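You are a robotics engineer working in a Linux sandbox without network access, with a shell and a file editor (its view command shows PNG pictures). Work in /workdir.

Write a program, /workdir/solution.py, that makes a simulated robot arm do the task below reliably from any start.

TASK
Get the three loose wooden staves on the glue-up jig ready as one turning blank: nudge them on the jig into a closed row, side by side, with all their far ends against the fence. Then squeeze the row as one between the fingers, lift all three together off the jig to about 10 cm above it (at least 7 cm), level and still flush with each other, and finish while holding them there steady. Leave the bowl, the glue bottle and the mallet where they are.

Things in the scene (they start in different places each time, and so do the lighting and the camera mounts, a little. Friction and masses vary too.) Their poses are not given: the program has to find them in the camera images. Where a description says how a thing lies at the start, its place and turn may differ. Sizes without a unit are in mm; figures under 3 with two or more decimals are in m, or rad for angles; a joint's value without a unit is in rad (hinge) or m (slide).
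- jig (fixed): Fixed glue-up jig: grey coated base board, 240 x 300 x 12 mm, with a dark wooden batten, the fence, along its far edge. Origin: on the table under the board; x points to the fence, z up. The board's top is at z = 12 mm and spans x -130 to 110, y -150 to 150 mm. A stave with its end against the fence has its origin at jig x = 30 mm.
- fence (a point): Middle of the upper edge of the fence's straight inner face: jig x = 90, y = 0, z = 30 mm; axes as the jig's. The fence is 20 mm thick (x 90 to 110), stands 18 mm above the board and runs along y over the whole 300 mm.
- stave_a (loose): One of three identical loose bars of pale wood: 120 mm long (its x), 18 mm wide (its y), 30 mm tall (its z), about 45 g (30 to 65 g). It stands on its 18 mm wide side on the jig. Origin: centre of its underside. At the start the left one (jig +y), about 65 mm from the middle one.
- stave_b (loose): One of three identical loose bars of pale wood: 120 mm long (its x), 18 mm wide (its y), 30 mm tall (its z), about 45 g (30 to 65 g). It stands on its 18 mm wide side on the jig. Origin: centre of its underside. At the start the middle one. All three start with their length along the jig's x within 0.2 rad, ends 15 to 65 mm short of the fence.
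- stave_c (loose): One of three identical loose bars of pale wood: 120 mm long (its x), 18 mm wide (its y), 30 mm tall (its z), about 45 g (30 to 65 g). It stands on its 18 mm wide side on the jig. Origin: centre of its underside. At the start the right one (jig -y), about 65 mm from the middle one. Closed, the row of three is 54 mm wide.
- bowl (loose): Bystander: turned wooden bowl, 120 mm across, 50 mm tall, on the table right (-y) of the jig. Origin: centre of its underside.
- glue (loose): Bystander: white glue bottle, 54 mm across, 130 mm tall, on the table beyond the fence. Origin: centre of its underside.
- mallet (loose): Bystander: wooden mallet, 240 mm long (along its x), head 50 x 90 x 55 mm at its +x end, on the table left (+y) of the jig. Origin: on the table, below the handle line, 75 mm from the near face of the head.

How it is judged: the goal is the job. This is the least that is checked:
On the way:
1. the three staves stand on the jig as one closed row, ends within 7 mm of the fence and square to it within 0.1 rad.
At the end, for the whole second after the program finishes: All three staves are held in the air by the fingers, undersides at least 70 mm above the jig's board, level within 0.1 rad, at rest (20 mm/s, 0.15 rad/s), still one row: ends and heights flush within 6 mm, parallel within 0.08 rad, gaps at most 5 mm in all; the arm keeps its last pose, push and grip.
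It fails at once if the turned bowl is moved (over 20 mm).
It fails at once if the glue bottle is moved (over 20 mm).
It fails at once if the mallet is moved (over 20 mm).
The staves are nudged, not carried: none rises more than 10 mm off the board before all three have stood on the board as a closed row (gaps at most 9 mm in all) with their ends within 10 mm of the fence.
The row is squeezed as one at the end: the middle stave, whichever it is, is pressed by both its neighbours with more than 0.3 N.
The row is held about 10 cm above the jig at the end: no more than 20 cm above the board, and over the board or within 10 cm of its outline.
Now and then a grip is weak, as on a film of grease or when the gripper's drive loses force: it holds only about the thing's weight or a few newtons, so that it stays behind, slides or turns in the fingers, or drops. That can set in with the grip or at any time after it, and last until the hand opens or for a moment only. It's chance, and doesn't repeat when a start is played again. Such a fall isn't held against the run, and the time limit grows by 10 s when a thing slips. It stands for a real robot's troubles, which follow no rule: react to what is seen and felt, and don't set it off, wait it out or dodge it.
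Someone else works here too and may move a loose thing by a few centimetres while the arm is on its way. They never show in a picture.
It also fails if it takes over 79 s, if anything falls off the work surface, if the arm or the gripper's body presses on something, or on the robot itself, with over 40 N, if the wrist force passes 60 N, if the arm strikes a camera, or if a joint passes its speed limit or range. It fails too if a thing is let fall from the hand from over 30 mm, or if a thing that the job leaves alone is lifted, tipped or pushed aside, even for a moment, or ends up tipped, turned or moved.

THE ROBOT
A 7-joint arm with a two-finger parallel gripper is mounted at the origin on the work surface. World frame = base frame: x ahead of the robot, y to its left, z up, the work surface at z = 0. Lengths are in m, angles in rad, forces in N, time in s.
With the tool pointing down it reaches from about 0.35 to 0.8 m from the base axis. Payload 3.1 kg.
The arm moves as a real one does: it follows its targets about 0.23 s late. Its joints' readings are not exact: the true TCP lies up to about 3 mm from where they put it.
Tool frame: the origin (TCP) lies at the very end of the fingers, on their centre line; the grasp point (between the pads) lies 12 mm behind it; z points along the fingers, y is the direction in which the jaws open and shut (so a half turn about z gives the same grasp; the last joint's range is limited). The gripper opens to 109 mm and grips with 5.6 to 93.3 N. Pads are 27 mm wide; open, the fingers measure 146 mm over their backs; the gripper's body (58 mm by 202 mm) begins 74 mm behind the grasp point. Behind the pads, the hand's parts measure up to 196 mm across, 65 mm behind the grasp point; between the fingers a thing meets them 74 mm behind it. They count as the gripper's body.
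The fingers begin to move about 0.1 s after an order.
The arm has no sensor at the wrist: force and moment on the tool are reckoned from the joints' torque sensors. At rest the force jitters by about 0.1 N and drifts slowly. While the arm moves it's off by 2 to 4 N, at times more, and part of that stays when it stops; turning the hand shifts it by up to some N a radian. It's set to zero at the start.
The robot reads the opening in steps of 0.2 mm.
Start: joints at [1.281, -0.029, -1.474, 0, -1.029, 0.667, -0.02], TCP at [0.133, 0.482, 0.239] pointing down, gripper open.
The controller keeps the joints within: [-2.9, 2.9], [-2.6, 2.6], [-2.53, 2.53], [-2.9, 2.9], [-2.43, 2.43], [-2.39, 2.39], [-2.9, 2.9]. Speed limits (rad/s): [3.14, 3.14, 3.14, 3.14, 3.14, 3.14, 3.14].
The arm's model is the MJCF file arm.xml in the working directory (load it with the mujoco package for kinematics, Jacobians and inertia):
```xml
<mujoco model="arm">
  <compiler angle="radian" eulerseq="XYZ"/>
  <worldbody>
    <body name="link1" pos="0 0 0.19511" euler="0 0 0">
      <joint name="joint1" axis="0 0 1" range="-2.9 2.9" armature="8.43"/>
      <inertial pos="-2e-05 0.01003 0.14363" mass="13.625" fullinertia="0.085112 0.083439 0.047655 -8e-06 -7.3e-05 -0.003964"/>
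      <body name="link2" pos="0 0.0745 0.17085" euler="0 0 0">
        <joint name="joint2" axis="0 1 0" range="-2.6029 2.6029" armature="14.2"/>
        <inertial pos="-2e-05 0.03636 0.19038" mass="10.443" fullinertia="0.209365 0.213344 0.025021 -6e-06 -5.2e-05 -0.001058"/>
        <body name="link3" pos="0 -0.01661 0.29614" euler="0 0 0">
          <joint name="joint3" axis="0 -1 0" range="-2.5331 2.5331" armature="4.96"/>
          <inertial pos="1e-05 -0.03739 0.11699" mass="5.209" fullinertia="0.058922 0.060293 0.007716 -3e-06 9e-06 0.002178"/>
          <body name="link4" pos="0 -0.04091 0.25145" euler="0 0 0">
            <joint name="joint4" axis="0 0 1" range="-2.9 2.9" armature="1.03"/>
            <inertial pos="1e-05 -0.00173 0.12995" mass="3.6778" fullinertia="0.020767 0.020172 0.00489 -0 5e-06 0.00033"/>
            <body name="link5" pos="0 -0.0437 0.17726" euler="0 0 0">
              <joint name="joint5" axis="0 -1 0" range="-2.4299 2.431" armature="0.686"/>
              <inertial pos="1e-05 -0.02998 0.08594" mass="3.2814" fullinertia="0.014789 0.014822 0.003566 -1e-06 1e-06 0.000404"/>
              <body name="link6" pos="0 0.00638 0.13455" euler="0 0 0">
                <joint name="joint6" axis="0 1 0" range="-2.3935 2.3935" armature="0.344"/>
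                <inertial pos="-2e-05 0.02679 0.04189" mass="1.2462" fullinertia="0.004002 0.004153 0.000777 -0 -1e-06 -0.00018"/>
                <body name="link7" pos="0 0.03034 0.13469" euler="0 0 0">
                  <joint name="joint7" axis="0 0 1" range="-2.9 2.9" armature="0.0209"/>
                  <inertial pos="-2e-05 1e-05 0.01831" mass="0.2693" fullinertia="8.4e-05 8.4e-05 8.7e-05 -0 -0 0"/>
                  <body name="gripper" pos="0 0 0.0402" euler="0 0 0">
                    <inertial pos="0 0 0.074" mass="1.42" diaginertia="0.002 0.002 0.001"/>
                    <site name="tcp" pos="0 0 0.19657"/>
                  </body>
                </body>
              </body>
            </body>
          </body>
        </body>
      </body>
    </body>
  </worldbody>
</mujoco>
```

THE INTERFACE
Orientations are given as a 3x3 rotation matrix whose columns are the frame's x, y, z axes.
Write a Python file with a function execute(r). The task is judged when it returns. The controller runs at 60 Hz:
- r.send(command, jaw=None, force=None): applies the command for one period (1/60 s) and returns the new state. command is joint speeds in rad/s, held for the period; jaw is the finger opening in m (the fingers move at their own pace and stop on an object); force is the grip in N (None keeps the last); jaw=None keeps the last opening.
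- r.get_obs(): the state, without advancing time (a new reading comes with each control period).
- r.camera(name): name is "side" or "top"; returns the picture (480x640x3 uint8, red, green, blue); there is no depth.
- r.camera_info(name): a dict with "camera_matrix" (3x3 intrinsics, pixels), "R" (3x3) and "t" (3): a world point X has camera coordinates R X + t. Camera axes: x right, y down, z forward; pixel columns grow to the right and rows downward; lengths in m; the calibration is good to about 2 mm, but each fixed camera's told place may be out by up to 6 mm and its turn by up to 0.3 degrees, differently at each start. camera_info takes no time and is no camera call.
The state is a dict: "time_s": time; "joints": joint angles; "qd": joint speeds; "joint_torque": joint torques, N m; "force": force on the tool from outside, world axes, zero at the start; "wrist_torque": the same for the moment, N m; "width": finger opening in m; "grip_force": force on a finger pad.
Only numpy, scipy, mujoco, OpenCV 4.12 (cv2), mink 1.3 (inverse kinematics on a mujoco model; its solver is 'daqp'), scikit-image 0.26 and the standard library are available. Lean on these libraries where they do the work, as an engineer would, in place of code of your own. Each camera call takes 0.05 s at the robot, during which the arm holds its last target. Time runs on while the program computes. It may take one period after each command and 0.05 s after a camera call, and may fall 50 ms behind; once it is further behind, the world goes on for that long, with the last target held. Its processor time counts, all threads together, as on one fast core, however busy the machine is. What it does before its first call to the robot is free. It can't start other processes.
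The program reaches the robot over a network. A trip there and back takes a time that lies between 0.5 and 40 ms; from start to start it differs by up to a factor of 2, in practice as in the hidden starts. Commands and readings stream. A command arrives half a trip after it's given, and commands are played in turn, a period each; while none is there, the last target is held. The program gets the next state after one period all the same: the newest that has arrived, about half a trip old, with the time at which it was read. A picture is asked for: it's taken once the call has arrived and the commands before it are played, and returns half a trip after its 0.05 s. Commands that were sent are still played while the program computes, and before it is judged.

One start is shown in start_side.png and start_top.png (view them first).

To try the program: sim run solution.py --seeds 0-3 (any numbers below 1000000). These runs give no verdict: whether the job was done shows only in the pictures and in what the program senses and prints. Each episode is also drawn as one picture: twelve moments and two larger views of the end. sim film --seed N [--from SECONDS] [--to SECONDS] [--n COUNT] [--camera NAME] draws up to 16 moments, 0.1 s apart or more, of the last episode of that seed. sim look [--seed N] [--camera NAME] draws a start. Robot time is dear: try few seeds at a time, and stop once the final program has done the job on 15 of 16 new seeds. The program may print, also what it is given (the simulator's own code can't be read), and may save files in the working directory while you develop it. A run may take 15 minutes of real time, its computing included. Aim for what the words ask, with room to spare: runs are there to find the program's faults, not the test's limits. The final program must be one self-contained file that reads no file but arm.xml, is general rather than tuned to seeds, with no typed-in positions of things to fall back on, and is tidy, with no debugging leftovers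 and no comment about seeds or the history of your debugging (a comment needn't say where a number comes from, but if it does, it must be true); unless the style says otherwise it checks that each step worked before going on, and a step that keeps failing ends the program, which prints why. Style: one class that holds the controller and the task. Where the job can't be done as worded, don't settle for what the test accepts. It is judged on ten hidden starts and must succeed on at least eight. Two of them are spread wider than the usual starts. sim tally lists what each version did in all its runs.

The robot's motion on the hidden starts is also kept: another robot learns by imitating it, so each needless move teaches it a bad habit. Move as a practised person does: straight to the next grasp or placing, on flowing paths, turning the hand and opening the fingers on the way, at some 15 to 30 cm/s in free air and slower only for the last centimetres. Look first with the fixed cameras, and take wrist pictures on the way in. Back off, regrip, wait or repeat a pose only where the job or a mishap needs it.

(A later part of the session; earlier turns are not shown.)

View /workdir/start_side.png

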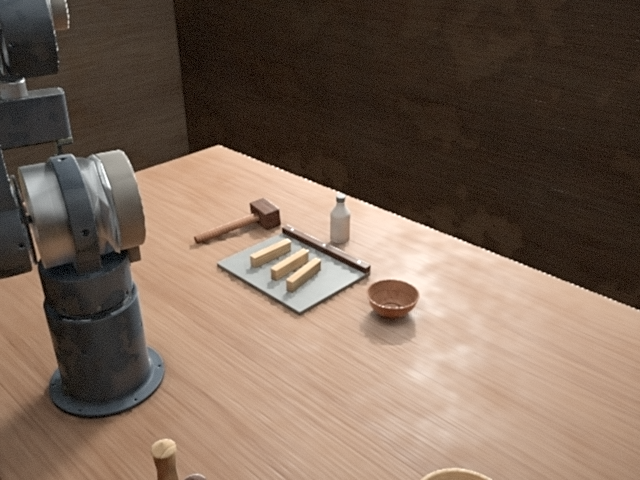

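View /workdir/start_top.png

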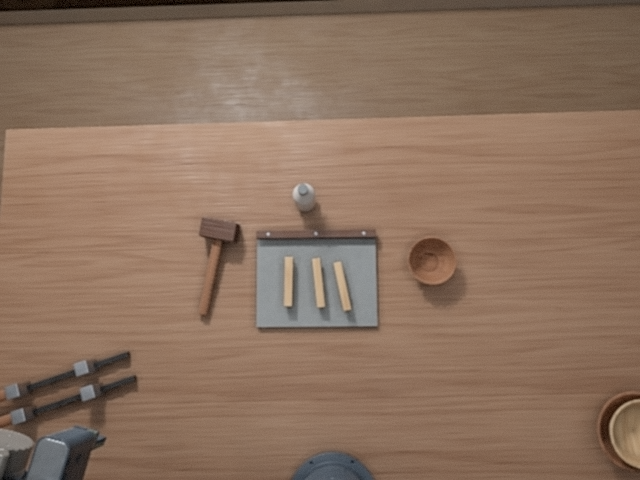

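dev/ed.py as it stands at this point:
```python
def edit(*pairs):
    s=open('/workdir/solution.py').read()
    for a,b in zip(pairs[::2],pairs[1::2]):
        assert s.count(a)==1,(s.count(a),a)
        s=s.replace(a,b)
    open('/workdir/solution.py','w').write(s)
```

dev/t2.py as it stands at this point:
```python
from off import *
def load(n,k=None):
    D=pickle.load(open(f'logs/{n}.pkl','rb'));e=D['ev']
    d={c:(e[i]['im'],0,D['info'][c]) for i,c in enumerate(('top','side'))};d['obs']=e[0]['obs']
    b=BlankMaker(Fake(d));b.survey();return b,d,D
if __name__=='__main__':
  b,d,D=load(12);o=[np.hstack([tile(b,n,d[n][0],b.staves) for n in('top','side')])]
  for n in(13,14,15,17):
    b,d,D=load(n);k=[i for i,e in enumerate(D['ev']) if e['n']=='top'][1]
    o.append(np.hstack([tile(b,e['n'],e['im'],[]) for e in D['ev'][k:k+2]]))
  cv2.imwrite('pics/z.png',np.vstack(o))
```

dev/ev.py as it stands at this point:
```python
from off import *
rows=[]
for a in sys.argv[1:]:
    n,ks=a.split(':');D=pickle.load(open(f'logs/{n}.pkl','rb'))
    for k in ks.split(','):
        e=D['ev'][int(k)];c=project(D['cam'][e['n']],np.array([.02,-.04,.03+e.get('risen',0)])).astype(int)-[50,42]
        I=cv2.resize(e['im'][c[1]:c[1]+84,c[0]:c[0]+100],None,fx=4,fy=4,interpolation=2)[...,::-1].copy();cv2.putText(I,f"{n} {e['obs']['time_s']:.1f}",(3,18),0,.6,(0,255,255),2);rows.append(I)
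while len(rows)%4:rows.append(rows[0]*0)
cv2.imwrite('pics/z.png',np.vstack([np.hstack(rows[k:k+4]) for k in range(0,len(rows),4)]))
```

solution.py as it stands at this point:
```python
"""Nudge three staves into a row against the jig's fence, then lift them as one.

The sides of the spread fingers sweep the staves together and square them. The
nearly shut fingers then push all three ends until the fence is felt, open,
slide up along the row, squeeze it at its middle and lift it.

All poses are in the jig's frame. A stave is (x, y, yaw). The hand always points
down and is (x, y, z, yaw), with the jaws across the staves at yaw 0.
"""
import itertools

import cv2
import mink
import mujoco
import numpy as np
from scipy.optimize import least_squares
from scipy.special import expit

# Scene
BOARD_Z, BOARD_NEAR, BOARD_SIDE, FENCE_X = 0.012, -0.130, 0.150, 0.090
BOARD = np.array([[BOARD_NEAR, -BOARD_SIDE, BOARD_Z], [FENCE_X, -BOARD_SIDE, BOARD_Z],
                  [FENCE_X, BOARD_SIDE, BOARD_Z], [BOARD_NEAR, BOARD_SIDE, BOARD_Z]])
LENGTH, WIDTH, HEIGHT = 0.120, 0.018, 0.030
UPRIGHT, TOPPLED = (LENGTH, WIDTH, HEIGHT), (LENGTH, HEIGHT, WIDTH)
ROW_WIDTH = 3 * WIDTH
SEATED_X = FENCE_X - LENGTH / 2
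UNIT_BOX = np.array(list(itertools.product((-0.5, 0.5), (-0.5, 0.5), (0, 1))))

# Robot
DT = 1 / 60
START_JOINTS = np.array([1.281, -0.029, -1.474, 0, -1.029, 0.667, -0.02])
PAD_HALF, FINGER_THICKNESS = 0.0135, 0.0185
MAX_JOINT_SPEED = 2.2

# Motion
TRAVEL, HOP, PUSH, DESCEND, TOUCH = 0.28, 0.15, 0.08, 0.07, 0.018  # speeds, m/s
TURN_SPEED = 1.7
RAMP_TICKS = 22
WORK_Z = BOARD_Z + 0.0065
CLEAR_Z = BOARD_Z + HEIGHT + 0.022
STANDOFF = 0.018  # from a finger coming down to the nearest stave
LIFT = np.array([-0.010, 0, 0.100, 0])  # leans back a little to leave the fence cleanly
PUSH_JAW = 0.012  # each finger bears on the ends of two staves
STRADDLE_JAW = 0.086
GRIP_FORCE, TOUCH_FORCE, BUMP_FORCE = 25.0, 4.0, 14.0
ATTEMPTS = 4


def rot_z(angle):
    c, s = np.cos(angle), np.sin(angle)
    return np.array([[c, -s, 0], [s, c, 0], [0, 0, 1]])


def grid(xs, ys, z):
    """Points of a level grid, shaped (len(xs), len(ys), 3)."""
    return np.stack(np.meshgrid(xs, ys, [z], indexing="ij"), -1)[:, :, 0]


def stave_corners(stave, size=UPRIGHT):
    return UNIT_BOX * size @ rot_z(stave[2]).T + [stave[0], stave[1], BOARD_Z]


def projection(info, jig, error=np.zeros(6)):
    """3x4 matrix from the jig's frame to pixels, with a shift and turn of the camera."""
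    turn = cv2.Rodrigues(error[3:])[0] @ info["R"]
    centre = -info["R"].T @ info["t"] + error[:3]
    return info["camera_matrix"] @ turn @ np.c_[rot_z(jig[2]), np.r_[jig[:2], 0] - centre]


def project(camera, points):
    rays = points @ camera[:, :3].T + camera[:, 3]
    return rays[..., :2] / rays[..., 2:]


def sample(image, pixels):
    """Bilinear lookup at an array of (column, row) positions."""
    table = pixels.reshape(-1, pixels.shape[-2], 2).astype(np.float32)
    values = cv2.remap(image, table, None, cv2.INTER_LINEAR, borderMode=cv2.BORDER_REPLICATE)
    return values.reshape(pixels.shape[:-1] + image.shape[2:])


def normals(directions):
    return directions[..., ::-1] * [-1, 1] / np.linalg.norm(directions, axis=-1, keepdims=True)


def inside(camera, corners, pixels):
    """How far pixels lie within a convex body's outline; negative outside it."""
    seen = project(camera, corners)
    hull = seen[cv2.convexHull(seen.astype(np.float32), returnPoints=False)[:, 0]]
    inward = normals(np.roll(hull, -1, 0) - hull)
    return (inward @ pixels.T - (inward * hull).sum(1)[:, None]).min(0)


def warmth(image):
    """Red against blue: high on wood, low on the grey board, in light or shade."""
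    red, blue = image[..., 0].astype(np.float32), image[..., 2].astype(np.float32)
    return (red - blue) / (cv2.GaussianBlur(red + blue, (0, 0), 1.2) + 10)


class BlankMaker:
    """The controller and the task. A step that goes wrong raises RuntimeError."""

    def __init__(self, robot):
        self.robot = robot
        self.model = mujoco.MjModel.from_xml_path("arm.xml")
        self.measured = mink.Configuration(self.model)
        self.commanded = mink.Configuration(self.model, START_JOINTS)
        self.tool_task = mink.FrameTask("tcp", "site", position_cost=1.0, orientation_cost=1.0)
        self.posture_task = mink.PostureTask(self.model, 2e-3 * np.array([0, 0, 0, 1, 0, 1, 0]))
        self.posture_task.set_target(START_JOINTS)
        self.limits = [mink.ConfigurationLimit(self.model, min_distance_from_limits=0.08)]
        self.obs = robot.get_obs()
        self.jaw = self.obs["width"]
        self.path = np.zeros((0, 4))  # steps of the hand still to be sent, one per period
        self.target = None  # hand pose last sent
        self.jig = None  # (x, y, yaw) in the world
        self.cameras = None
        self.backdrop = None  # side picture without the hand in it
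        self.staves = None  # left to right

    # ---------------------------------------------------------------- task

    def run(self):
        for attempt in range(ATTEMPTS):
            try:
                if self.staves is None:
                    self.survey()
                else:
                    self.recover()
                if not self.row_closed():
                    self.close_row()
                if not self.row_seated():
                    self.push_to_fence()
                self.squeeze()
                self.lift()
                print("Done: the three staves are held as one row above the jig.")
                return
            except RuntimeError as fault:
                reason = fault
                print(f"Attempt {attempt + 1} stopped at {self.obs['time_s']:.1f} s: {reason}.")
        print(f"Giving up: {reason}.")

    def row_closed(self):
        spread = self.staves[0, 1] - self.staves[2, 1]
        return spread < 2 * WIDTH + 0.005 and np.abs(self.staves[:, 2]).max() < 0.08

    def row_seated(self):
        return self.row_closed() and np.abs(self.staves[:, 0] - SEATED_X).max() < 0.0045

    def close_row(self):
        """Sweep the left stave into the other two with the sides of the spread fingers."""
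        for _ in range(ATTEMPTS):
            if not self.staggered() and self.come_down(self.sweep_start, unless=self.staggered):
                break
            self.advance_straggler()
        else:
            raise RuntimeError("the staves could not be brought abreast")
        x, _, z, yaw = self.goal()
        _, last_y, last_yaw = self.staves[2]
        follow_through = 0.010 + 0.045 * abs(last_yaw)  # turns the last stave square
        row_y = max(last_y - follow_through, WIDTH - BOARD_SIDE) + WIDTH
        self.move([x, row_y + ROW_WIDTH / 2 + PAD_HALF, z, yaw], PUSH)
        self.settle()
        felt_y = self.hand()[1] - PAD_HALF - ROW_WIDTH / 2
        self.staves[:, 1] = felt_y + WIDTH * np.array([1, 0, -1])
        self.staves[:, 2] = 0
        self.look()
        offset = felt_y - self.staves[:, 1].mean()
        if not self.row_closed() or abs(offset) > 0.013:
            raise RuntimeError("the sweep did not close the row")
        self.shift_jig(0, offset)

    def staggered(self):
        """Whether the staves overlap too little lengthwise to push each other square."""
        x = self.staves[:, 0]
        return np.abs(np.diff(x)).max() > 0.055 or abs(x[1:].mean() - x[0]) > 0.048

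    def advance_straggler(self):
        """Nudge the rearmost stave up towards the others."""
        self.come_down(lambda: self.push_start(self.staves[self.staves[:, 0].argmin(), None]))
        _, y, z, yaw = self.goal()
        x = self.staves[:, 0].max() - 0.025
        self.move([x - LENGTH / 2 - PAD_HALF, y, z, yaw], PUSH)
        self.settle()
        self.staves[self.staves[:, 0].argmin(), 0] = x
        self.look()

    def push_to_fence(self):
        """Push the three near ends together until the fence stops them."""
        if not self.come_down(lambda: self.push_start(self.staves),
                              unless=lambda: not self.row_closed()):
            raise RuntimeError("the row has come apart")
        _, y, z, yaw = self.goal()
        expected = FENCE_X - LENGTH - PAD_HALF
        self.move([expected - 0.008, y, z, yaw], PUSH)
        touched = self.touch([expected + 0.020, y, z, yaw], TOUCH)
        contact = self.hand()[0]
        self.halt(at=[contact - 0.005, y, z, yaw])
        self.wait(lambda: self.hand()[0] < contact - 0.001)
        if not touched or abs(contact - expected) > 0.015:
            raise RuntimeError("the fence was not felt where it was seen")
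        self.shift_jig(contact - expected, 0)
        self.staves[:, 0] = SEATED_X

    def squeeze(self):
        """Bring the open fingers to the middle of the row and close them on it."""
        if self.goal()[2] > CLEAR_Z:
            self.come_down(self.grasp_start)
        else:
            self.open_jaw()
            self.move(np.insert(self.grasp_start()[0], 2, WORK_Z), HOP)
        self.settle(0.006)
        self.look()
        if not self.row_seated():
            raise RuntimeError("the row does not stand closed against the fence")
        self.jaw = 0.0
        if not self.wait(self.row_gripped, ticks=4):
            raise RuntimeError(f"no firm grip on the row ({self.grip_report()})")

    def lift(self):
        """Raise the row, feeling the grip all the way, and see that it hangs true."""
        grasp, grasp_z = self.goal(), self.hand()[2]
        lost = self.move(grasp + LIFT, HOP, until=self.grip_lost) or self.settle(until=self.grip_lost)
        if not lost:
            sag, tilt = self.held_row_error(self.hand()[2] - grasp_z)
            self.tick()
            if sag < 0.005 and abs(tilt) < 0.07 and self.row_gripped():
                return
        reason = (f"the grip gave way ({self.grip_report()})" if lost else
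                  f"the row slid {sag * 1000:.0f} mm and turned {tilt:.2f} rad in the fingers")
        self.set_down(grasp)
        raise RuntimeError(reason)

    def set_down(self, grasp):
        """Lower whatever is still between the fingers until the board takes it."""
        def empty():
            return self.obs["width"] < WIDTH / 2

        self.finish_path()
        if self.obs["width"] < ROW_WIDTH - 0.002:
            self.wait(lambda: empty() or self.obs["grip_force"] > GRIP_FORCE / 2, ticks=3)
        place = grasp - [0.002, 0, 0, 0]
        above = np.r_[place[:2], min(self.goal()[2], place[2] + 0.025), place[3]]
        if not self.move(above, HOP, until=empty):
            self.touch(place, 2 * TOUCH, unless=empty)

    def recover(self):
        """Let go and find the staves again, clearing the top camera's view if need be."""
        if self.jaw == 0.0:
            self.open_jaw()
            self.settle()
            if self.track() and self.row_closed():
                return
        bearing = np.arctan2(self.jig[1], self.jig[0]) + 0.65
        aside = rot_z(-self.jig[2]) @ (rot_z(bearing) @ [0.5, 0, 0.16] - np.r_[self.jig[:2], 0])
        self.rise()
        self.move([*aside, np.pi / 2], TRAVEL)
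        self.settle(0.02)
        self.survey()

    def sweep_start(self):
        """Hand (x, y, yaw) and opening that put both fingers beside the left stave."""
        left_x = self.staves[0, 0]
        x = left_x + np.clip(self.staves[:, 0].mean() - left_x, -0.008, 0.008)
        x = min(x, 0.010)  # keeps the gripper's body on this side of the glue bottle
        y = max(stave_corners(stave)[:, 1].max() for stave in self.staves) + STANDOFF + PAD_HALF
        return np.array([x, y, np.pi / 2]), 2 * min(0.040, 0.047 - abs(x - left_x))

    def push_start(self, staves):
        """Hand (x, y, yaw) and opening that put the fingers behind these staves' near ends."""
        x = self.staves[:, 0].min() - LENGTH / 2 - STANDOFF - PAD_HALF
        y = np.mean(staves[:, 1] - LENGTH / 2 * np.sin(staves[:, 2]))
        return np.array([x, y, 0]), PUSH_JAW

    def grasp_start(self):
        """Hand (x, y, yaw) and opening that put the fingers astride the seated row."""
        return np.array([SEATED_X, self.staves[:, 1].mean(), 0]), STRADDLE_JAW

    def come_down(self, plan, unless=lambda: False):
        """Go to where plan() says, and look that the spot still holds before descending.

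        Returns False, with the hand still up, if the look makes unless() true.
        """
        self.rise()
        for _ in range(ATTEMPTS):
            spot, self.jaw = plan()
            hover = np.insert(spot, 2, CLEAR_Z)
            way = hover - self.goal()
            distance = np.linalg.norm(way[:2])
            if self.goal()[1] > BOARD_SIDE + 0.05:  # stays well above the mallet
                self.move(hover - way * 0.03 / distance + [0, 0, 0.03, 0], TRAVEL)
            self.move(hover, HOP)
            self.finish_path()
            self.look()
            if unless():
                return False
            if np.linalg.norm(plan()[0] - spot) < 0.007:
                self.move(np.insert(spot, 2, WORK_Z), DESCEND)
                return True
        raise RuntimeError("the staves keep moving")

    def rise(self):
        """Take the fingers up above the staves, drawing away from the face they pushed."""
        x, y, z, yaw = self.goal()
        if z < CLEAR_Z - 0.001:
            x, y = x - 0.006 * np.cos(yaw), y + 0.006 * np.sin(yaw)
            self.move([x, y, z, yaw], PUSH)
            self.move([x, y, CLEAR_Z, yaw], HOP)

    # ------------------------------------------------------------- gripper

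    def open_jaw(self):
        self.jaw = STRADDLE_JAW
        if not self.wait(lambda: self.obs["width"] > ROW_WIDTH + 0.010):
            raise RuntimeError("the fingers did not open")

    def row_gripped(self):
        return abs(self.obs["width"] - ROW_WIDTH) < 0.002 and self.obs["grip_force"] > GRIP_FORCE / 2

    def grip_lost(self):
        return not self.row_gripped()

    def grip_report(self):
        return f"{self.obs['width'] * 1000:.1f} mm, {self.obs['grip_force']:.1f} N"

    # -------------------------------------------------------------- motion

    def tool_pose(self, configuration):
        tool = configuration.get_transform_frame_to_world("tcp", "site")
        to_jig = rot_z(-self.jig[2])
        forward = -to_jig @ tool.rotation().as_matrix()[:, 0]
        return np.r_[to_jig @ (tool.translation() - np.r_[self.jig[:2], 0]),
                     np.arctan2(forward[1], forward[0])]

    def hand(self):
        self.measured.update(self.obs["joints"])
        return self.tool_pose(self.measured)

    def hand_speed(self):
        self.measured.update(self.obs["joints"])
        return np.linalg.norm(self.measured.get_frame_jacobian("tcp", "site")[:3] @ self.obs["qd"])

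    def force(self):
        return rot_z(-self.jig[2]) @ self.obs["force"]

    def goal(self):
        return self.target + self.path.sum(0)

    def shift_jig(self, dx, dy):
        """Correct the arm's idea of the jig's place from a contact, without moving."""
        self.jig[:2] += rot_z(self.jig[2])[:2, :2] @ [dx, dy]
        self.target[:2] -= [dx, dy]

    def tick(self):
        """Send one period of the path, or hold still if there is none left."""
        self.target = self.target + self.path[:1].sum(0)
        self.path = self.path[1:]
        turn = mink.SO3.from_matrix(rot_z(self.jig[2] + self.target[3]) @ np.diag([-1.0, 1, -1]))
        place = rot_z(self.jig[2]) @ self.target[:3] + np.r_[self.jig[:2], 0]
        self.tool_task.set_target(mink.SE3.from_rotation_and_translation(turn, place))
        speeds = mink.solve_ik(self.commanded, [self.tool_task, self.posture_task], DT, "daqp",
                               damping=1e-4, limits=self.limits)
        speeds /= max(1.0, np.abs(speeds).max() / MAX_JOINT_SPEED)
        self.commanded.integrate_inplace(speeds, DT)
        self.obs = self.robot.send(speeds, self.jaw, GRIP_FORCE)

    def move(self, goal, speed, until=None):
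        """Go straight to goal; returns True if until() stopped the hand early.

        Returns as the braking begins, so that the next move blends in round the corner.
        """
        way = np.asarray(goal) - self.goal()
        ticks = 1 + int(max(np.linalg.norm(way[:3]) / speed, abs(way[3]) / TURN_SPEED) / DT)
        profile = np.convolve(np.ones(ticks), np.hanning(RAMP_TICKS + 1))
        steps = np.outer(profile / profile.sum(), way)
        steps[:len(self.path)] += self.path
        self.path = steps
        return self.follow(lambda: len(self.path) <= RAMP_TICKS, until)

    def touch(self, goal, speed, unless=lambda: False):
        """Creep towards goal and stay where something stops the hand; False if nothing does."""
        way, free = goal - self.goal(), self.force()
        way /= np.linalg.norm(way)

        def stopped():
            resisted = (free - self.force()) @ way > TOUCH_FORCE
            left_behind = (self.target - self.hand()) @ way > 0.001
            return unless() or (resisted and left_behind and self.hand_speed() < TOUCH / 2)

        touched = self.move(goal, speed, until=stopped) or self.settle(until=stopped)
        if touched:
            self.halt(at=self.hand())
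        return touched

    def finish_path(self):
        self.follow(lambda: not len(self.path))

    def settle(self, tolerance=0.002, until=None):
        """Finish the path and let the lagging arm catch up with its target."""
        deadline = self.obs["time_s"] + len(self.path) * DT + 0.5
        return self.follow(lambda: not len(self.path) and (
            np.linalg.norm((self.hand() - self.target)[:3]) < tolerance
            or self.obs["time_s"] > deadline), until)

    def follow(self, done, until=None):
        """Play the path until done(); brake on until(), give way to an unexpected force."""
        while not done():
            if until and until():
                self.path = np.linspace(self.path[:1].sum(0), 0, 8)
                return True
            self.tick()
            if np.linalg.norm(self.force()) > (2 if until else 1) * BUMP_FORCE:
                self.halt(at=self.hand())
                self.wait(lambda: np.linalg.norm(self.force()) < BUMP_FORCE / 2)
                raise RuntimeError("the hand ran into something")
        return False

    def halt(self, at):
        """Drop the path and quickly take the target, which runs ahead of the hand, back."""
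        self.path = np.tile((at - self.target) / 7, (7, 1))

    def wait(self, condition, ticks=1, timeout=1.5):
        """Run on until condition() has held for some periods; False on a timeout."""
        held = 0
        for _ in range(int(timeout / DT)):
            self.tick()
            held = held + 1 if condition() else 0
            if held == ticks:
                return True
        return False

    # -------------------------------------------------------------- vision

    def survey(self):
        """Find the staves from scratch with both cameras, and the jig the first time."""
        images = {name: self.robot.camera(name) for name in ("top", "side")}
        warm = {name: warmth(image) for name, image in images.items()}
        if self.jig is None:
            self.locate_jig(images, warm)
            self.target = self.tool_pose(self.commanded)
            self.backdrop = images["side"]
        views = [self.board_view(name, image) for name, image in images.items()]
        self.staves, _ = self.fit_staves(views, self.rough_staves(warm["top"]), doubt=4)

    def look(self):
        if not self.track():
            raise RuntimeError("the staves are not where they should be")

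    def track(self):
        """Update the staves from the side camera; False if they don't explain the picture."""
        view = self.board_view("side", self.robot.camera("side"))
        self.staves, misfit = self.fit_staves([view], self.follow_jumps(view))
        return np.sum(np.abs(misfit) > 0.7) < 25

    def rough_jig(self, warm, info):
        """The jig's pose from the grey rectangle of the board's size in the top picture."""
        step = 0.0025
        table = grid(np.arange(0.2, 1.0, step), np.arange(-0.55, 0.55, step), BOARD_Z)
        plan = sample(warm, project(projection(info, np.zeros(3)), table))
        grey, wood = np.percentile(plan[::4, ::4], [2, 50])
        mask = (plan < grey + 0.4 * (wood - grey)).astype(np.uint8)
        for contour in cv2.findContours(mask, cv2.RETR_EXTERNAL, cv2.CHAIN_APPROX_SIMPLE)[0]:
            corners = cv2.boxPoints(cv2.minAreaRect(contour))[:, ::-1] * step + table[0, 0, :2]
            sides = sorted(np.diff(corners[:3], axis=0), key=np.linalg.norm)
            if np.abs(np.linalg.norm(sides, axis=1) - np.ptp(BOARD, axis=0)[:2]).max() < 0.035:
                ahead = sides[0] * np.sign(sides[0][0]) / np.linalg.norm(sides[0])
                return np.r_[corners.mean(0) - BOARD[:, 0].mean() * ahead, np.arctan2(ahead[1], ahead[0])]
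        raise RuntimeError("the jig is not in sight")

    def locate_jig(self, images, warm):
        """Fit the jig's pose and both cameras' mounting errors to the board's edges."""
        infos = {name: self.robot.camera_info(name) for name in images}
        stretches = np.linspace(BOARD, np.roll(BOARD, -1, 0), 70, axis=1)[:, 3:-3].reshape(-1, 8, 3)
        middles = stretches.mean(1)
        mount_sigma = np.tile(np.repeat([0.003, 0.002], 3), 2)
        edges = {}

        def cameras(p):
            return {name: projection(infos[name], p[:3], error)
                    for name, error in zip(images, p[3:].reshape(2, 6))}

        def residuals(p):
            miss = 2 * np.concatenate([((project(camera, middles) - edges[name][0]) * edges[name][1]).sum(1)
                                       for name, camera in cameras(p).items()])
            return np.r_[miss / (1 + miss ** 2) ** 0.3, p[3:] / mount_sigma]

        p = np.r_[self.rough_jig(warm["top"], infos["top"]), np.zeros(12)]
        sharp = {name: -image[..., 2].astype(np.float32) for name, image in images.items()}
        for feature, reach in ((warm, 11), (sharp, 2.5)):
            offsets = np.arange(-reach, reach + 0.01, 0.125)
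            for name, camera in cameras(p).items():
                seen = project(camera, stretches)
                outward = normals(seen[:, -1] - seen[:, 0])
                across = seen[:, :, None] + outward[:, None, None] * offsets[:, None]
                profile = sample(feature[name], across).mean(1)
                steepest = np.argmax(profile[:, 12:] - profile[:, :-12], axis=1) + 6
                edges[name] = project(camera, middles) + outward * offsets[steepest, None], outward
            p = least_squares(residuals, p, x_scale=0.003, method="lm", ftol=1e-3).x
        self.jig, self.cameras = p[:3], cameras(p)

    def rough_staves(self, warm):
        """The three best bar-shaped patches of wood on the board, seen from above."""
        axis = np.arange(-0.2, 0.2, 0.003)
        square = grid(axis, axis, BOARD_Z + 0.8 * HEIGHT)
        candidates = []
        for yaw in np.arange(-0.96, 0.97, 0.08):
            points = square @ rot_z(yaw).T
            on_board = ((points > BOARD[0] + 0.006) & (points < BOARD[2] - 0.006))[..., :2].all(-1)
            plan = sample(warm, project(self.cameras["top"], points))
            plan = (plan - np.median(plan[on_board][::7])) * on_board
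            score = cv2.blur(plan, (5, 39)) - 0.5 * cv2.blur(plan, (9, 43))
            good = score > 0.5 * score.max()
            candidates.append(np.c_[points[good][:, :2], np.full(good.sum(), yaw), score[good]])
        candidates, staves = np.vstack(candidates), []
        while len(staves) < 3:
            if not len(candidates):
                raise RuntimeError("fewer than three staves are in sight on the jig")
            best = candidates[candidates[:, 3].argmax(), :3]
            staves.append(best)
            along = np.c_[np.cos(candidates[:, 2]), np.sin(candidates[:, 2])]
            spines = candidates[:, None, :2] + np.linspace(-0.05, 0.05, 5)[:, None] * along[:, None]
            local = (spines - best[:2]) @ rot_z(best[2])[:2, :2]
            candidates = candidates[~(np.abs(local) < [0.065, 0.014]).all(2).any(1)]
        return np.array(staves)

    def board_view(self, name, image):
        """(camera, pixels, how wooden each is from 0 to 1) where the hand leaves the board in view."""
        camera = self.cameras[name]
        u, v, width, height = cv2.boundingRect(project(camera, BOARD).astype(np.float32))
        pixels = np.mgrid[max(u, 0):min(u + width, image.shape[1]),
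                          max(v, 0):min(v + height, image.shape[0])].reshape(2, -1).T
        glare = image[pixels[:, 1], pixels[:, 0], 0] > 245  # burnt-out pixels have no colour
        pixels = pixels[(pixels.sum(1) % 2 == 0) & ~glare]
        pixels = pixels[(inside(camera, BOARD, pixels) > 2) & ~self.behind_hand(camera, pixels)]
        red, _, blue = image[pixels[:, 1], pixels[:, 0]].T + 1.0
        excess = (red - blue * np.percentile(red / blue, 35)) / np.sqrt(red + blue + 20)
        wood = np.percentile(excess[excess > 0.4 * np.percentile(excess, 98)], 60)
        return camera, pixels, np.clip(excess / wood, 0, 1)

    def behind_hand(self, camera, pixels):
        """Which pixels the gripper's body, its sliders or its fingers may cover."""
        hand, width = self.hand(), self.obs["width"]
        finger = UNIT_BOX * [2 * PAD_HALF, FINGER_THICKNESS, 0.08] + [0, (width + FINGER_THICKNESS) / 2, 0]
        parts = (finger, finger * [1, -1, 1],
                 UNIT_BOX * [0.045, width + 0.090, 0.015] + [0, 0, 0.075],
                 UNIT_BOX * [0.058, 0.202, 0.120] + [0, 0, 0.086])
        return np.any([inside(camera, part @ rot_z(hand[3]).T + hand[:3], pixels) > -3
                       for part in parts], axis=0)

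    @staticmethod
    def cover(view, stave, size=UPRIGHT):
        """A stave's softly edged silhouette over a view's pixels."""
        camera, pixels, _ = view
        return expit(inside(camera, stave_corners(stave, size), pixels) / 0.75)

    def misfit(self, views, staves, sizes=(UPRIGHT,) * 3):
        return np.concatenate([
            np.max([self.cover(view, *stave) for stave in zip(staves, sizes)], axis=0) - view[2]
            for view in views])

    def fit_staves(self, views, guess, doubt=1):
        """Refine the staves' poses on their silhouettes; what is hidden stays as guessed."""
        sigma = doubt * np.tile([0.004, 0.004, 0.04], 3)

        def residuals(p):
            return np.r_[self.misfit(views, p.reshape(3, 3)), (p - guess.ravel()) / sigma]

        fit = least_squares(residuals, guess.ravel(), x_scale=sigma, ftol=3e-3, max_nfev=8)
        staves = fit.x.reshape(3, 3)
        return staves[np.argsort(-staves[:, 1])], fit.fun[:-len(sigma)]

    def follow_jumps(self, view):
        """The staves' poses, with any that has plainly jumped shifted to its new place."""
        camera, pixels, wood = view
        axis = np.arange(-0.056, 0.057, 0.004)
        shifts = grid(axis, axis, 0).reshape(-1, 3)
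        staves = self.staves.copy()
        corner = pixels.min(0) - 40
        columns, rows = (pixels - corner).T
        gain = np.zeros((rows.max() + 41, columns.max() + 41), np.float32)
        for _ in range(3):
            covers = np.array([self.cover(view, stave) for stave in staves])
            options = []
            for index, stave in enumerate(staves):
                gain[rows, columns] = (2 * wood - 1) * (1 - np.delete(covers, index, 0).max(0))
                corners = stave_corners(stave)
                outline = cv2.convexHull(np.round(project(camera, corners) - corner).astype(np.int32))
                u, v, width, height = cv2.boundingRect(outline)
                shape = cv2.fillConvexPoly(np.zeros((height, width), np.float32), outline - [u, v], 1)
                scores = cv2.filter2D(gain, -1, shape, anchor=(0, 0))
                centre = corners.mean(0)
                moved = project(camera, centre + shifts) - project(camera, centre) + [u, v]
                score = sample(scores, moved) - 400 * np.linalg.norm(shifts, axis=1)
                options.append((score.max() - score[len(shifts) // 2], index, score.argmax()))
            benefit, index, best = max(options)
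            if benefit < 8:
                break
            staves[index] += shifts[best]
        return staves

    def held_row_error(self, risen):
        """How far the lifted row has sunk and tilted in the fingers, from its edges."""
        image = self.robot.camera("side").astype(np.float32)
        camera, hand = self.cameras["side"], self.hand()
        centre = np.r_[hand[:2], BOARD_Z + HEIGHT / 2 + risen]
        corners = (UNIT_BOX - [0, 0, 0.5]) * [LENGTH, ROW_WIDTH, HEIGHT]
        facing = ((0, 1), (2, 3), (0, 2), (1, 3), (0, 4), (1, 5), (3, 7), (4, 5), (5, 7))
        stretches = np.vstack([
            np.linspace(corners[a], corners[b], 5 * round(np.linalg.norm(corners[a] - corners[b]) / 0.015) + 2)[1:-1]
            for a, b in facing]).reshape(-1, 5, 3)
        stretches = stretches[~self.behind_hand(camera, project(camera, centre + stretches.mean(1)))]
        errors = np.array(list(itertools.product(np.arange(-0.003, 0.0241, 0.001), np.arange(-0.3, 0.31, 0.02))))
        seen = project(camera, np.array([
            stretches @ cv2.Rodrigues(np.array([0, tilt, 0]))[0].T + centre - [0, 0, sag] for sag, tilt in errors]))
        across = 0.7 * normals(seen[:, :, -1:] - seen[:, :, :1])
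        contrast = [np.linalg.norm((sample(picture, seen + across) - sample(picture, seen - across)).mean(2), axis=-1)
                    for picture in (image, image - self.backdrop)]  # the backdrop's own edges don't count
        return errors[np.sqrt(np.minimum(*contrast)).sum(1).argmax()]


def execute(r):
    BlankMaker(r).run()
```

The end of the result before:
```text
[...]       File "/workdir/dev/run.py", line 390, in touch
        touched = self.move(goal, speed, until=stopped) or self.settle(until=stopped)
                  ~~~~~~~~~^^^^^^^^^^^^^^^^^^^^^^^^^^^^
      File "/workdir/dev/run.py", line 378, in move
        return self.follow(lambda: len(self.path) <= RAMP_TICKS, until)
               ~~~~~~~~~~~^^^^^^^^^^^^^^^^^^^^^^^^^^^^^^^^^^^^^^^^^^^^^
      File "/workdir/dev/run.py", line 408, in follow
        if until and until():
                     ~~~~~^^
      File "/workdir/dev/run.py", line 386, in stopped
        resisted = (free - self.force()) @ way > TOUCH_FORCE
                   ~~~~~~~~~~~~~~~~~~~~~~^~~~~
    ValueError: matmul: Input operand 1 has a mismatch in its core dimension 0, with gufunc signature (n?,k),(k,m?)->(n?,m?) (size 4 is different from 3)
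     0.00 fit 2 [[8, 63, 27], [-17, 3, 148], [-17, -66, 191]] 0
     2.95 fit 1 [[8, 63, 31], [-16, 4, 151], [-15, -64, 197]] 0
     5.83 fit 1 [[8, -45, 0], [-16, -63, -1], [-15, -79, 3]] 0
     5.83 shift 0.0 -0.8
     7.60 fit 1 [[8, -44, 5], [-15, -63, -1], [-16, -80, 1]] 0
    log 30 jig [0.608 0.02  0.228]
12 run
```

```bash
cd /workdir; PYTHONPATH=dev python - <<'E'
from ed import edit
edit('@ way > TOUCH_FORCE','@ way[:3] > TOUCH_FORCE',
'''            return np.r_[self.misfit(views, p.reshape(3, 3)), (p - guess.ravel()) / sigma]
''','''            staves = p.reshape(3, 3)
            spacing = [abs((b - a) @ rot_z(a[2])[:, 1]) for a, b in itertools.combinations(staves, 2)]
            overlap = np.maximum(WIDTH - np.array(spacing), 0)
            return np.r_[overlap / 0.0005, (p - guess.ravel()) / sigma, self.misfit(views, staves)]
''','fit.fun[:-len(sigma)]','self.misfit(views, staves)')
E
cat > dev/t3.py <<'E'
from t2 import *
def replay(n,k):
    b,d,D=load(n);e=D['ev'][k];b.obs=e['obs'];b.jig=e['jig'];b.staves=e['st'].copy();d['side']=(e['im'],);return b,e
if __name__=='__main__':
  o=[]
  for a in sys.argv[1:]:
    b,e=replay(*map(int,a.split(':')));print(a,(b.staves*1e3).round().ravel(),b.track(),(b.staves*1e3).round().ravel());o.append(tile(b,'side',e['im'],b.staves))
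  cv2.imwrite('pics/z.png',np.vstack([np.hstack(o[k:k+2]) for k in range(0,len(o),2)]))
E
python dev/t3.py 31:3 31:4 21:3 21:4 19:3 19:4 22:3 9:5
```

View /workdir/pics/z.png

```text
31:3 [ -1. -45.   0.  -6. -63.   0.  -2. -81.   0.] True [ -1. -49.   5.  -3. -70.  -1.  -6. -88.  -2.]
31:4 [ -1. -49.   7.  -3. -81.  -0.  -6. -86.  -4.] True [ -0. -53.   7.  -3. -72.  -4.  -6. -90.   2.]
21:3 [  1. -25.   0.   8. -43.   0.  -2. -61.   0.] True [ -0. -19.   9.   7. -37. -14.  -4. -55.  12.]
21:4 [ -0. -23.  -1.   6. -42.   7.  -3. -52.  10.] True [  1. -19.   9.   6. -37.  -4.  -5. -55.  12.]
19:3 [-13. -45.   0. -31. -63.   0. -10. -81.   0.] True [-12. -48.  -1. -31. -66.   1. -12. -84.   6.]
19:4 [-12. -48.   2. -31. -65.   6. -12. -84.   6.] True [-13. -49.   2. -31. -67.  12. -14. -86.  15.]
22:3 [ -7. -44.   0. -25. -62.   0. -27. -80.   0.] True [ -7. -47.   3. -24. -65.   1. -28. -83.  12.]
9:5 [ 30. -39.  -2.  30. -51.   6.  30. -72.  14.] True [ 31. -36.   3.  30. -54.   6.  31. -72.   9.]
```

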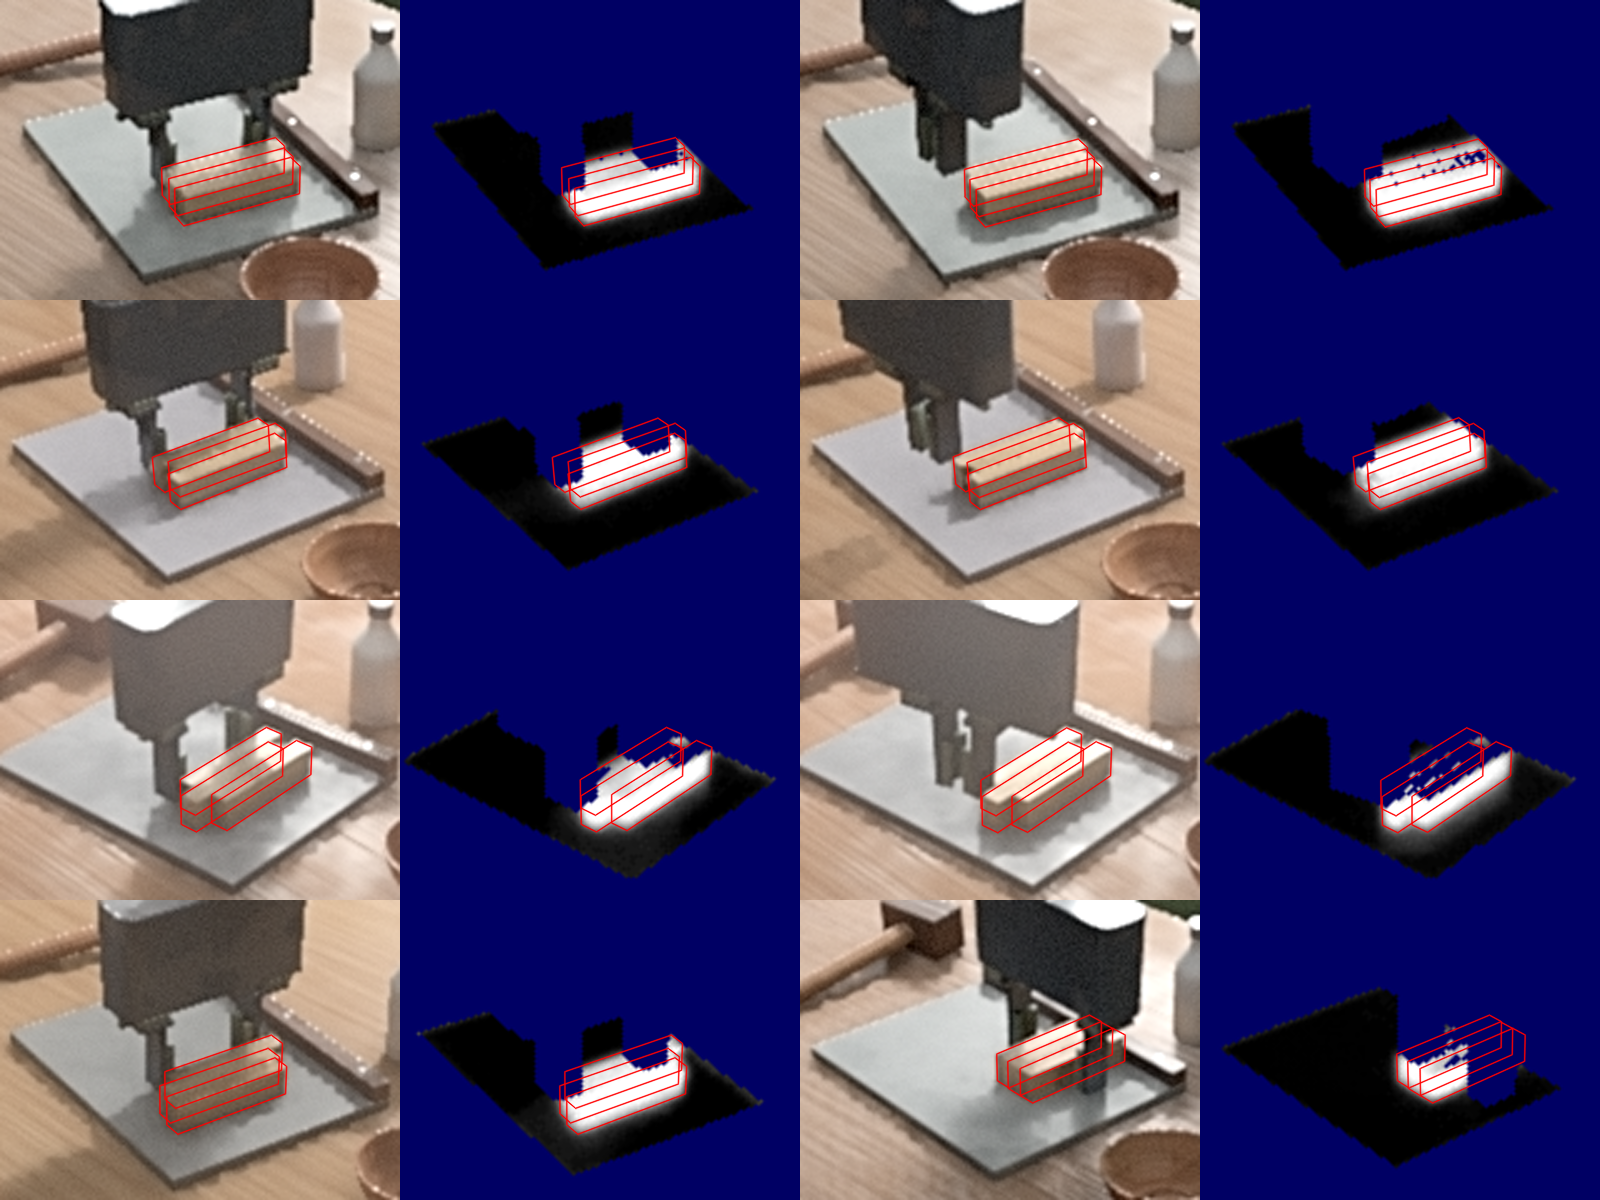

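```bash
cd /workdir; PYTHONPATH=dev python - <<'E'
from ed import edit
s=open('solution.py').read()
edit(s[s.index('    def held_row_error('):s.index('def execute(')],'''    def find_gripped_row(self, around, spans):
        """The gripped row's (x, y, z, tilt) that best fits the edges in a side picture.

        spans gives, for each of the four, the offsets from around to be tried.
        """
        image = self.robot.camera("side").astype(np.float32)
        camera = self.cameras["side"]
        corners = (UNIT_BOX - [0, 0, 0.5]) * [LENGTH, ROW_WIDTH, HEIGHT]
        stretches = np.vstack([np.linspace(a, b, 5 * round(np.linalg.norm(b - a) / 0.015) + 2)[1:-1]
                               for a, b in corners[FACING_EDGES]]).reshape(-1, 5, 3)
        hidden = self.behind_hand(camera, project(camera, around[:3] + stretches.mean(1)))
        poses = around + np.array(list(itertools.product(*spans)))
        seen = project(camera, np.array([
            stretches[~hidden] @ cv2.Rodrigues(np.array([0, pose[3], 0]))[0].T + pose[:3]
            for pose in poses]))
        across = 0.7 * normals(seen[:, :, -1:] - seen[:, :, :1])

        def contrast(picture):
            step = sample(picture, seen + across) - sample(picture, seen - across)
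            return np.linalg.norm(step.mean(2), axis=-1)

        new_edges = np.minimum(contrast(image), contrast(image - self.backdrop))
        return poses[np.sqrt(new_edges).sum(1).argmax()]


''',
s[s.index('    def lift('):s.index('    def set_down(')],'''    def lift(self):
        """Raise the row, feeling the grip all the way, and see that it hangs true."""
        grasp, start = self.goal(), self.hand()
        near = np.arange(-0.007, 0.0071, 0.001)
        row = self.find_gripped_row(np.r_[start[:2], BOARD_Z + HEIGHT / 2, 0], (near, near, [0], [0]))
        fault = None
        if not (self.move(grasp + LIFT, HOP, self.grip_lost) or self.settle(until=self.grip_lost)):
            row[:3] += (self.hand() - start)[:3]
            sinks, tilts = np.arange(-0.024, 0.0031, 0.001), np.arange(-0.3, 0.31, 0.02)
            _, _, rise, tilt = self.find_gripped_row(row, ([0], [0], sinks, tilts)) - row
            self.tick()
            if rise < -0.005 or abs(tilt) > 0.07:
                fault = f"the row slid {-rise * 1000:.0f} mm and turned {tilt:.2f} rad in the fingers"
            elif self.row_gripped():
                return
        fault = fault or f"the grip gave way ({self.grip_report()})"
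        self.set_down(grasp)
        raise RuntimeError(fault)

''',
'''
# Robot
''','''FACING_EDGES = np.array(  # the box's edges that the side camera can see
    [(0, 1), (2, 3), (0, 2), (1, 3), (0, 4), (1, 5), (3, 7), (4, 5), (5, 7)])

# Robot
''',
'spread < 2 * WIDTH + 0.005','spread < 2 * WIDTH + 0.007',
'''        return self.row_closed() and np.abs(self.staves[:, 0] - SEATED_X).max() < 0.0045''',
'''        x = self.staves[:, 0]
        return self.row_closed() and np.ptp(x) < 0.005 and abs(x.mean() - SEATED_X) < 0.006''')
s=open('dev/wrap.py').read()
a=s.index('    def held_row');b=s.index('def execute')
open('dev/wrap.py','w').write(s[:a]+'''    def find_gripped_row(s,a,sp):
        o=super().find_gripped_row(a,sp);s.ev[-1].update(risen=a[2]-.027,around=a.copy());s.p('held',round(a[2]-.027,4),np.round((o-a)*1e3),s.grip_report());return o
'''+s[b:])
E
cat > dev/go.sh <<'E'
cd /workdir; cat solution.py dev/wrap.py > dev/run.py; sim run ${2:-dev/run.py} --seeds $1 | tee -a runs.txt | grep -v -e drawn -e printed | sed 's/peaks.*: {/{/'
E
sh dev/go.sh 40
```

```text
seed 40: ran (15.34 s, 0.12 s of it while the program computed)
  {'wrist_N': 12.57, 'joint_speed': 0.52}
     0.00 fit 2 [[-1, 72, -67], [-5, 4, -162], [-4, -73, -68]] 0
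     2.97 fit 1 [[-1, 69, -73], [-6, 1, -169], [-2, -69, -74]] 0
     5.99 fit 1 [[-1, -48, 4], [-5, -66, 2], [-4, -85, 6]] 0
     5.99 shift 0.0 3.5
     7.77 fit 1 [[2, -53, -3], [-5, -70, 3], [-4, -88, 11]] 0
    10.54 shift 1.4 0.0
    12.01 fit 1 [[32, -53, 4], [31, -71, 3], [31, -89, 10]] 0
    12.47 held 0.0 [ 0. -5.  0.  0.] 53.8 mm, 25.0 N
    13.93 held 0.0984 [0. 0. 1. 0.] 53.8 mm, 25.0 N
    Done: the three staves are held as one row above the jig.
    log 32 jig [ 0.534 -0.001 -0.309]
1 run
```

```bash
cd /workdir; PYTHONPATH=dev python - <<'E'
from ed import edit
edit('self.shift_jig(contact - expected, 0)','self.shift_jig(contact - expected, y - self.staves[:, 1].mean())')
E
sh dev/go.sh 50-61 | grep -v -e "^ *[57]\.[0-9]* fit" 
```

```text
seed 50: ran (15.54 s, 0.12 s of it while the program computed)
  {'wrist_N': 11.57, 'joint_speed': 0.49}
     0.00 fit 2 [[-20, 69, 19], [-13, -3, -41], [-17, -71, 196]] 0
     2.72 fit 1 [[-20, 69, 27], [-12, -2, -38], [-16, -69, 195]] 0
     5.73 shift 0.0 0.1
    10.75 shift 7.5 0.9
    12.20 fit 1 [[31, -52, 18], [30, -70, 0], [31, -88, 0]] 0
    12.67 held 0.0 [-1. -2.  0.  0.] 53.8 mm, 25.0 N
    14.12 held 0.0984 [0. 0. 2. 0.] 53.8 mm, 25.0 N
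    Done: the three staves are held as one row above the jig.
    log 36 jig [0.606 0.119 0.331]
seed 51: ran (15.81 s, 0.12 s of it while the program computed)
  {'wrist_N': 11.64, 'joint_speed': 0.51}
     0.00 fit 2 [[5, 60, 99], [-14, -1, 121], [-25, -60, 211]] 0
     3.15 fit 1 [[4, 56, 109], [-14, -3, 130], [-25, -58, 219]] 0
     5.97 shift 0.0 0.3
    11.01 shift 6.5 1.5
    12.46 fit 1 [[31, -42, 17], [30, -60, -1], [30, -78, 14]] 0
    12.93 held 0.0 [ 0. -1.  0.  0.] 53.8 mm, 25.0 N
    14.38 held 0.0986 [  0.   0.   3. -40.] 53.8 mm, 25.0 N
    Done: the three staves are held as one row above the jig.
    log 35 jig [ 0.609 -0.009 -0.196]
seed 52: ran (15.36 s, 0.12 s of it while the program computed)
  {'wrist_N': 11.95, 'joint_speed': 0.52}
     0.00 fit 2 [[-7, 73, -188], [-22, 8, -6], [-28, -72, -174]] 2
     2.91 fit 1 [[-7, 71, -173], [-22, 7, 3], [-27, -69, -184]] 0
     6.10 fit 1 [[-6, -52, 0], [-22, -70, 1], [-27, -88, 5]] 0
     6.10 shift 0.0 3.3
    10.56 shift -4.9 1.8
    12.03 fit 1 [[32, -55, 14], [31, -73, 3], [31, -91, 11]] 0
    12.48 held 0.0 [ 0. -2.  0.  0.] 53.8 mm, 25.0 N
    13.94 held 0.0984 [0. 0. 1. 0.] 53.8 mm, 25.0 N
    Done: the three staves are held as one row above the jig.
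    log 33 jig [ 0.53   0.008 -0.346]
seed 53: ran (15.11 s, 0.12 s of it while the program computed)
  {'wrist_N': 14.05, 'joint_speed': 0.49}
     0.00 fit 2 [[-26, 69, 74], [14, 6, -88], [-4, -61, 111]] 0
     2.45 fit 1 [[-26, 69, 76], [14, 6, -90], [-3, -60, 112]] 0
     5.38 shift 0.0 1.6
    10.28 shift 3.8 1.8
    11.75 fit 1 [[31, -42, 35], [30, -60, -1], [31, -78, -8]] 0
    12.22 held 0.0 [ 0. -2.  0.  0.] 53.8 mm, 25.0 N
    13.68 held 0.0985 [ 0.  0. -1.  0.] 53.8 mm, 25.0 N
    Done: the three staves are held as one row above the jig.
    log 34 jig [0.537 0.16  0.304]
seed 54: ran (15.62 s, 0.11 s of it while the program computed)
  {'wrist_N': 11.14, 'joint_speed': 0.49}
     0.00 fit 2 [[-28, 64, -146], [11, 8, 87], [-26, -71, -33]] 0
     3.12 fit 1 [[-28, 64, -153], [11, 10, 88], [-26, -69, -34]] 0
     6.12 fit 1 [[-27, -46, 21], [12, -63, -1], [-26, -82, -11]] 0
     6.12 shift 0.0 2.7
    10.76 shift -0.7 1.2
    12.24 fit 1 [[30, -47, 31], [30, -65, -1], [30, -83, -7]] 0
    12.72 held 0.0 [-1. -3.  0.  0.] 53.8 mm, 25.0 N
    14.19 held 0.0984 [  0.   0.   2. -20.] 53.8 mm, 25.0 N
    Done: the three staves are held as one row above the jig.
    log 40 jig [ 0.583 -0.078  0.053]
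seed 55: ran (15.53 s, 0.12 s of it while the program computed)
  {'wrist_N': 14.5, 'joint_speed': 0.54}
     0.00 fit 2 [[-10, 71, 171], [-29, 1, 32], [-31, -66, 189]] 0
     2.60 fit 1 [[-11, 69, 171], [-29, 1, 30], [-30, -64, 196]] 0
     5.68 shift 0.0 -4.3
    10.72 shift 4.5 0.5
    12.18 fit 1 [[32, -41, -1], [30, -59, -1], [31, -78, 1]] 0
    12.64 held 0.0 [ 0. -1.  0.  0.] 53.8 mm, 25.0 N
    14.11 held 0.0984 [0. 0. 1. 0.] 53.8 mm, 25.0 N
    Done: the three staves are held as one row above the jig.
    log 38 jig [ 0.546  0.159 -0.191]
seed 56: ran (15.26 s, 0.12 s of it while the program computed)
  {'wrist_N': 14.45, 'joint_speed': 0.49}
     0.00 fit 2 [[-6, 61, -69], [-5, -3, 37], [9, -72, 185]] 0
     3.02 fit 1 [[-5, 61, -71], [-4, -2, 37], [9, -71, 184]] 0
     6.00 fit 1 [[-6, -53, 2], [-5, -71, 4], [9, -91, -8]] 0
     6.00 shift 0.0 2.2
    10.47 shift -0.4 1.9
    11.92 fit 1 [[32, -55, 19], [30, -74, 7], [31, -92, -8]] 0
    12.38 held 0.0 [-1. -4.  0.  0.] 53.8 mm, 25.0 N
    13.83 held 0.0985 [  0.   0.   2. -20.] 53.8 mm, 25.0 N
    Done: the three staves are held as one row above the jig.
    log 37 jig [0.593 0.003 0.156]
seed 57: ran (15.02 s, 0.1 s of it while the program computed)
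  {'wrist_N': 14.51, 'joint_speed': 0.51}
     0.00 fit 2 [[-13, 60, 84], [-18, -2, -20], [13, -56, 56]] 0
     3.08 fit 1 [[-14, 59, 83], [-17, 0, -21], [14, -53, 54]] 0
     5.72 shift 0.0 -0.5
    10.21 shift -2.2 0.2
    11.66 fit 1 [[33, -27, 7], [31, -45, 21], [31, -63, -2]] 0
    12.12 held 0.0 [ 1. -4.  0.  0.] 53.8 mm, 24.9 N
    13.59 held 0.0986 [0. 0. 1. 0.] 53.8 mm, 24.9 N
    Done: the three staves are held as one row above the jig.
    log 39 jig [ 0.617  0.017 -0.112]
seed 58: ran (14.72 s, 0.11 s of it while the program computed)
  {'wrist_N': 10.66, 'joint_speed': 0.52}
     0.00 fit 2 [[7, 60, -148], [-8, 9, -97], [12, -65, 15]] 0
     2.73 fit 1 [[8, 59, -147], [-8, 9, -102], [12, -64, 20]] 0
     5.53 shift 0.0 1.1
     9.95 shift -0.8 1.6
    11.42 fit 1 [[32, -40, 6], [31, -58, 4], [31, -76, -5]] 0
    11.87 held 0.0 [ 0. -2.  0.  0.] 53.8 mm, 25.0 N
    13.32 held 0.0985 [0. 0. 0. 0.] 53.8 mm, 25.0 N
    Done: the three staves are held as one row above the jig.
    log 41 jig [ 0.502  0.064 -0.201]
seed 59: ran (14.96 s, 0.1 s of it while the program computed)
  {'wrist_N': 13.41, 'joint_speed': 0.49}
     0.00 fit 2 [[-23, 60, 187], [-28, 9, 89], [-27, -65, -153]] 0
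     2.60 fit 1 [[-23, 60, 188], [-27, 10, 93], [-27, -62, -150]] 0
     5.50 shift 0.0 1.0
    10.19 shift -0.9 1.1
    11.66 fit 1 [[32, -44, 11], [31, -62, 0], [31, -79, -11]] 0
    12.12 held 0.0 [ 0. -3.  0.  0.] 53.8 mm, 24.9 N
    13.55 held 0.0984 [0. 0. 1. 0.] 53.8 mm, 24.9 N
    Done: the three staves are held as one row above the jig.
    log 42 jig [ 0.459  0.019 -0.088]
seed 60: ran (15.56 s, 0.12 s of it while the program computed)
  {'wrist_N': 13.57, 'joint_speed': 0.46}
     0.00 fit 2 [[10, 66, 186], [-12, -3, -194], [-4, -59, 25]] 0
     3.17 fit 1 [[8, 67, 181], [-12, -3, -192], [-5, -59, 29]] 0
     6.09 fit 1 [[8, -33, 1], [-13, -51, -2], [-6, -70, -5]] 0
     6.09 shift 0.0 0.9
    10.77 shift 3.1 1.3
    12.22 fit 1 [[31, -35, 22], [30, -53, 5], [30, -71, -5]] 0
    12.68 held 0.0 [ 0. -1.  0.  0.] 53.8 mm, 25.0 N
    14.14 held 0.0985 [0. 0. 0. 0.] 53.8 mm, 25.0 N
    Done: the three staves are held as one row above the jig.
    log 44 jig [ 0.484 -0.178  0.341]
seed 61: ran (15.59 s, 0.12 s of it while the program computed)
  {'wrist_N': 14.49, 'joint_speed': 0.47}
     0.00 fit 2 [[-11, 75, 181], [-22, 4, 48], [-5, -62, -6]] 0
     2.75 fit 1 [[-11, 76, 189], [-22, 5, 53], [-5, -60, 3]] 0
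     5.77 shift 0.0 3.9
    10.69 shift 4.7 1.5
    12.19 fit 1 [[31, -38, 14], [30, -56, 4], [30, -74, 1]] 0
    12.68 held 0.0 [-1. -2.  0.  0.] 53.8 mm, 25.0 N
    14.16 held 0.0986 [0. 0. 1. 0.] 53.8 mm, 25.0 N
    Done: the three staves are held as one row above the jig.
    log 43 jig [ 0.5   -0.017  0.144]
12 run
```

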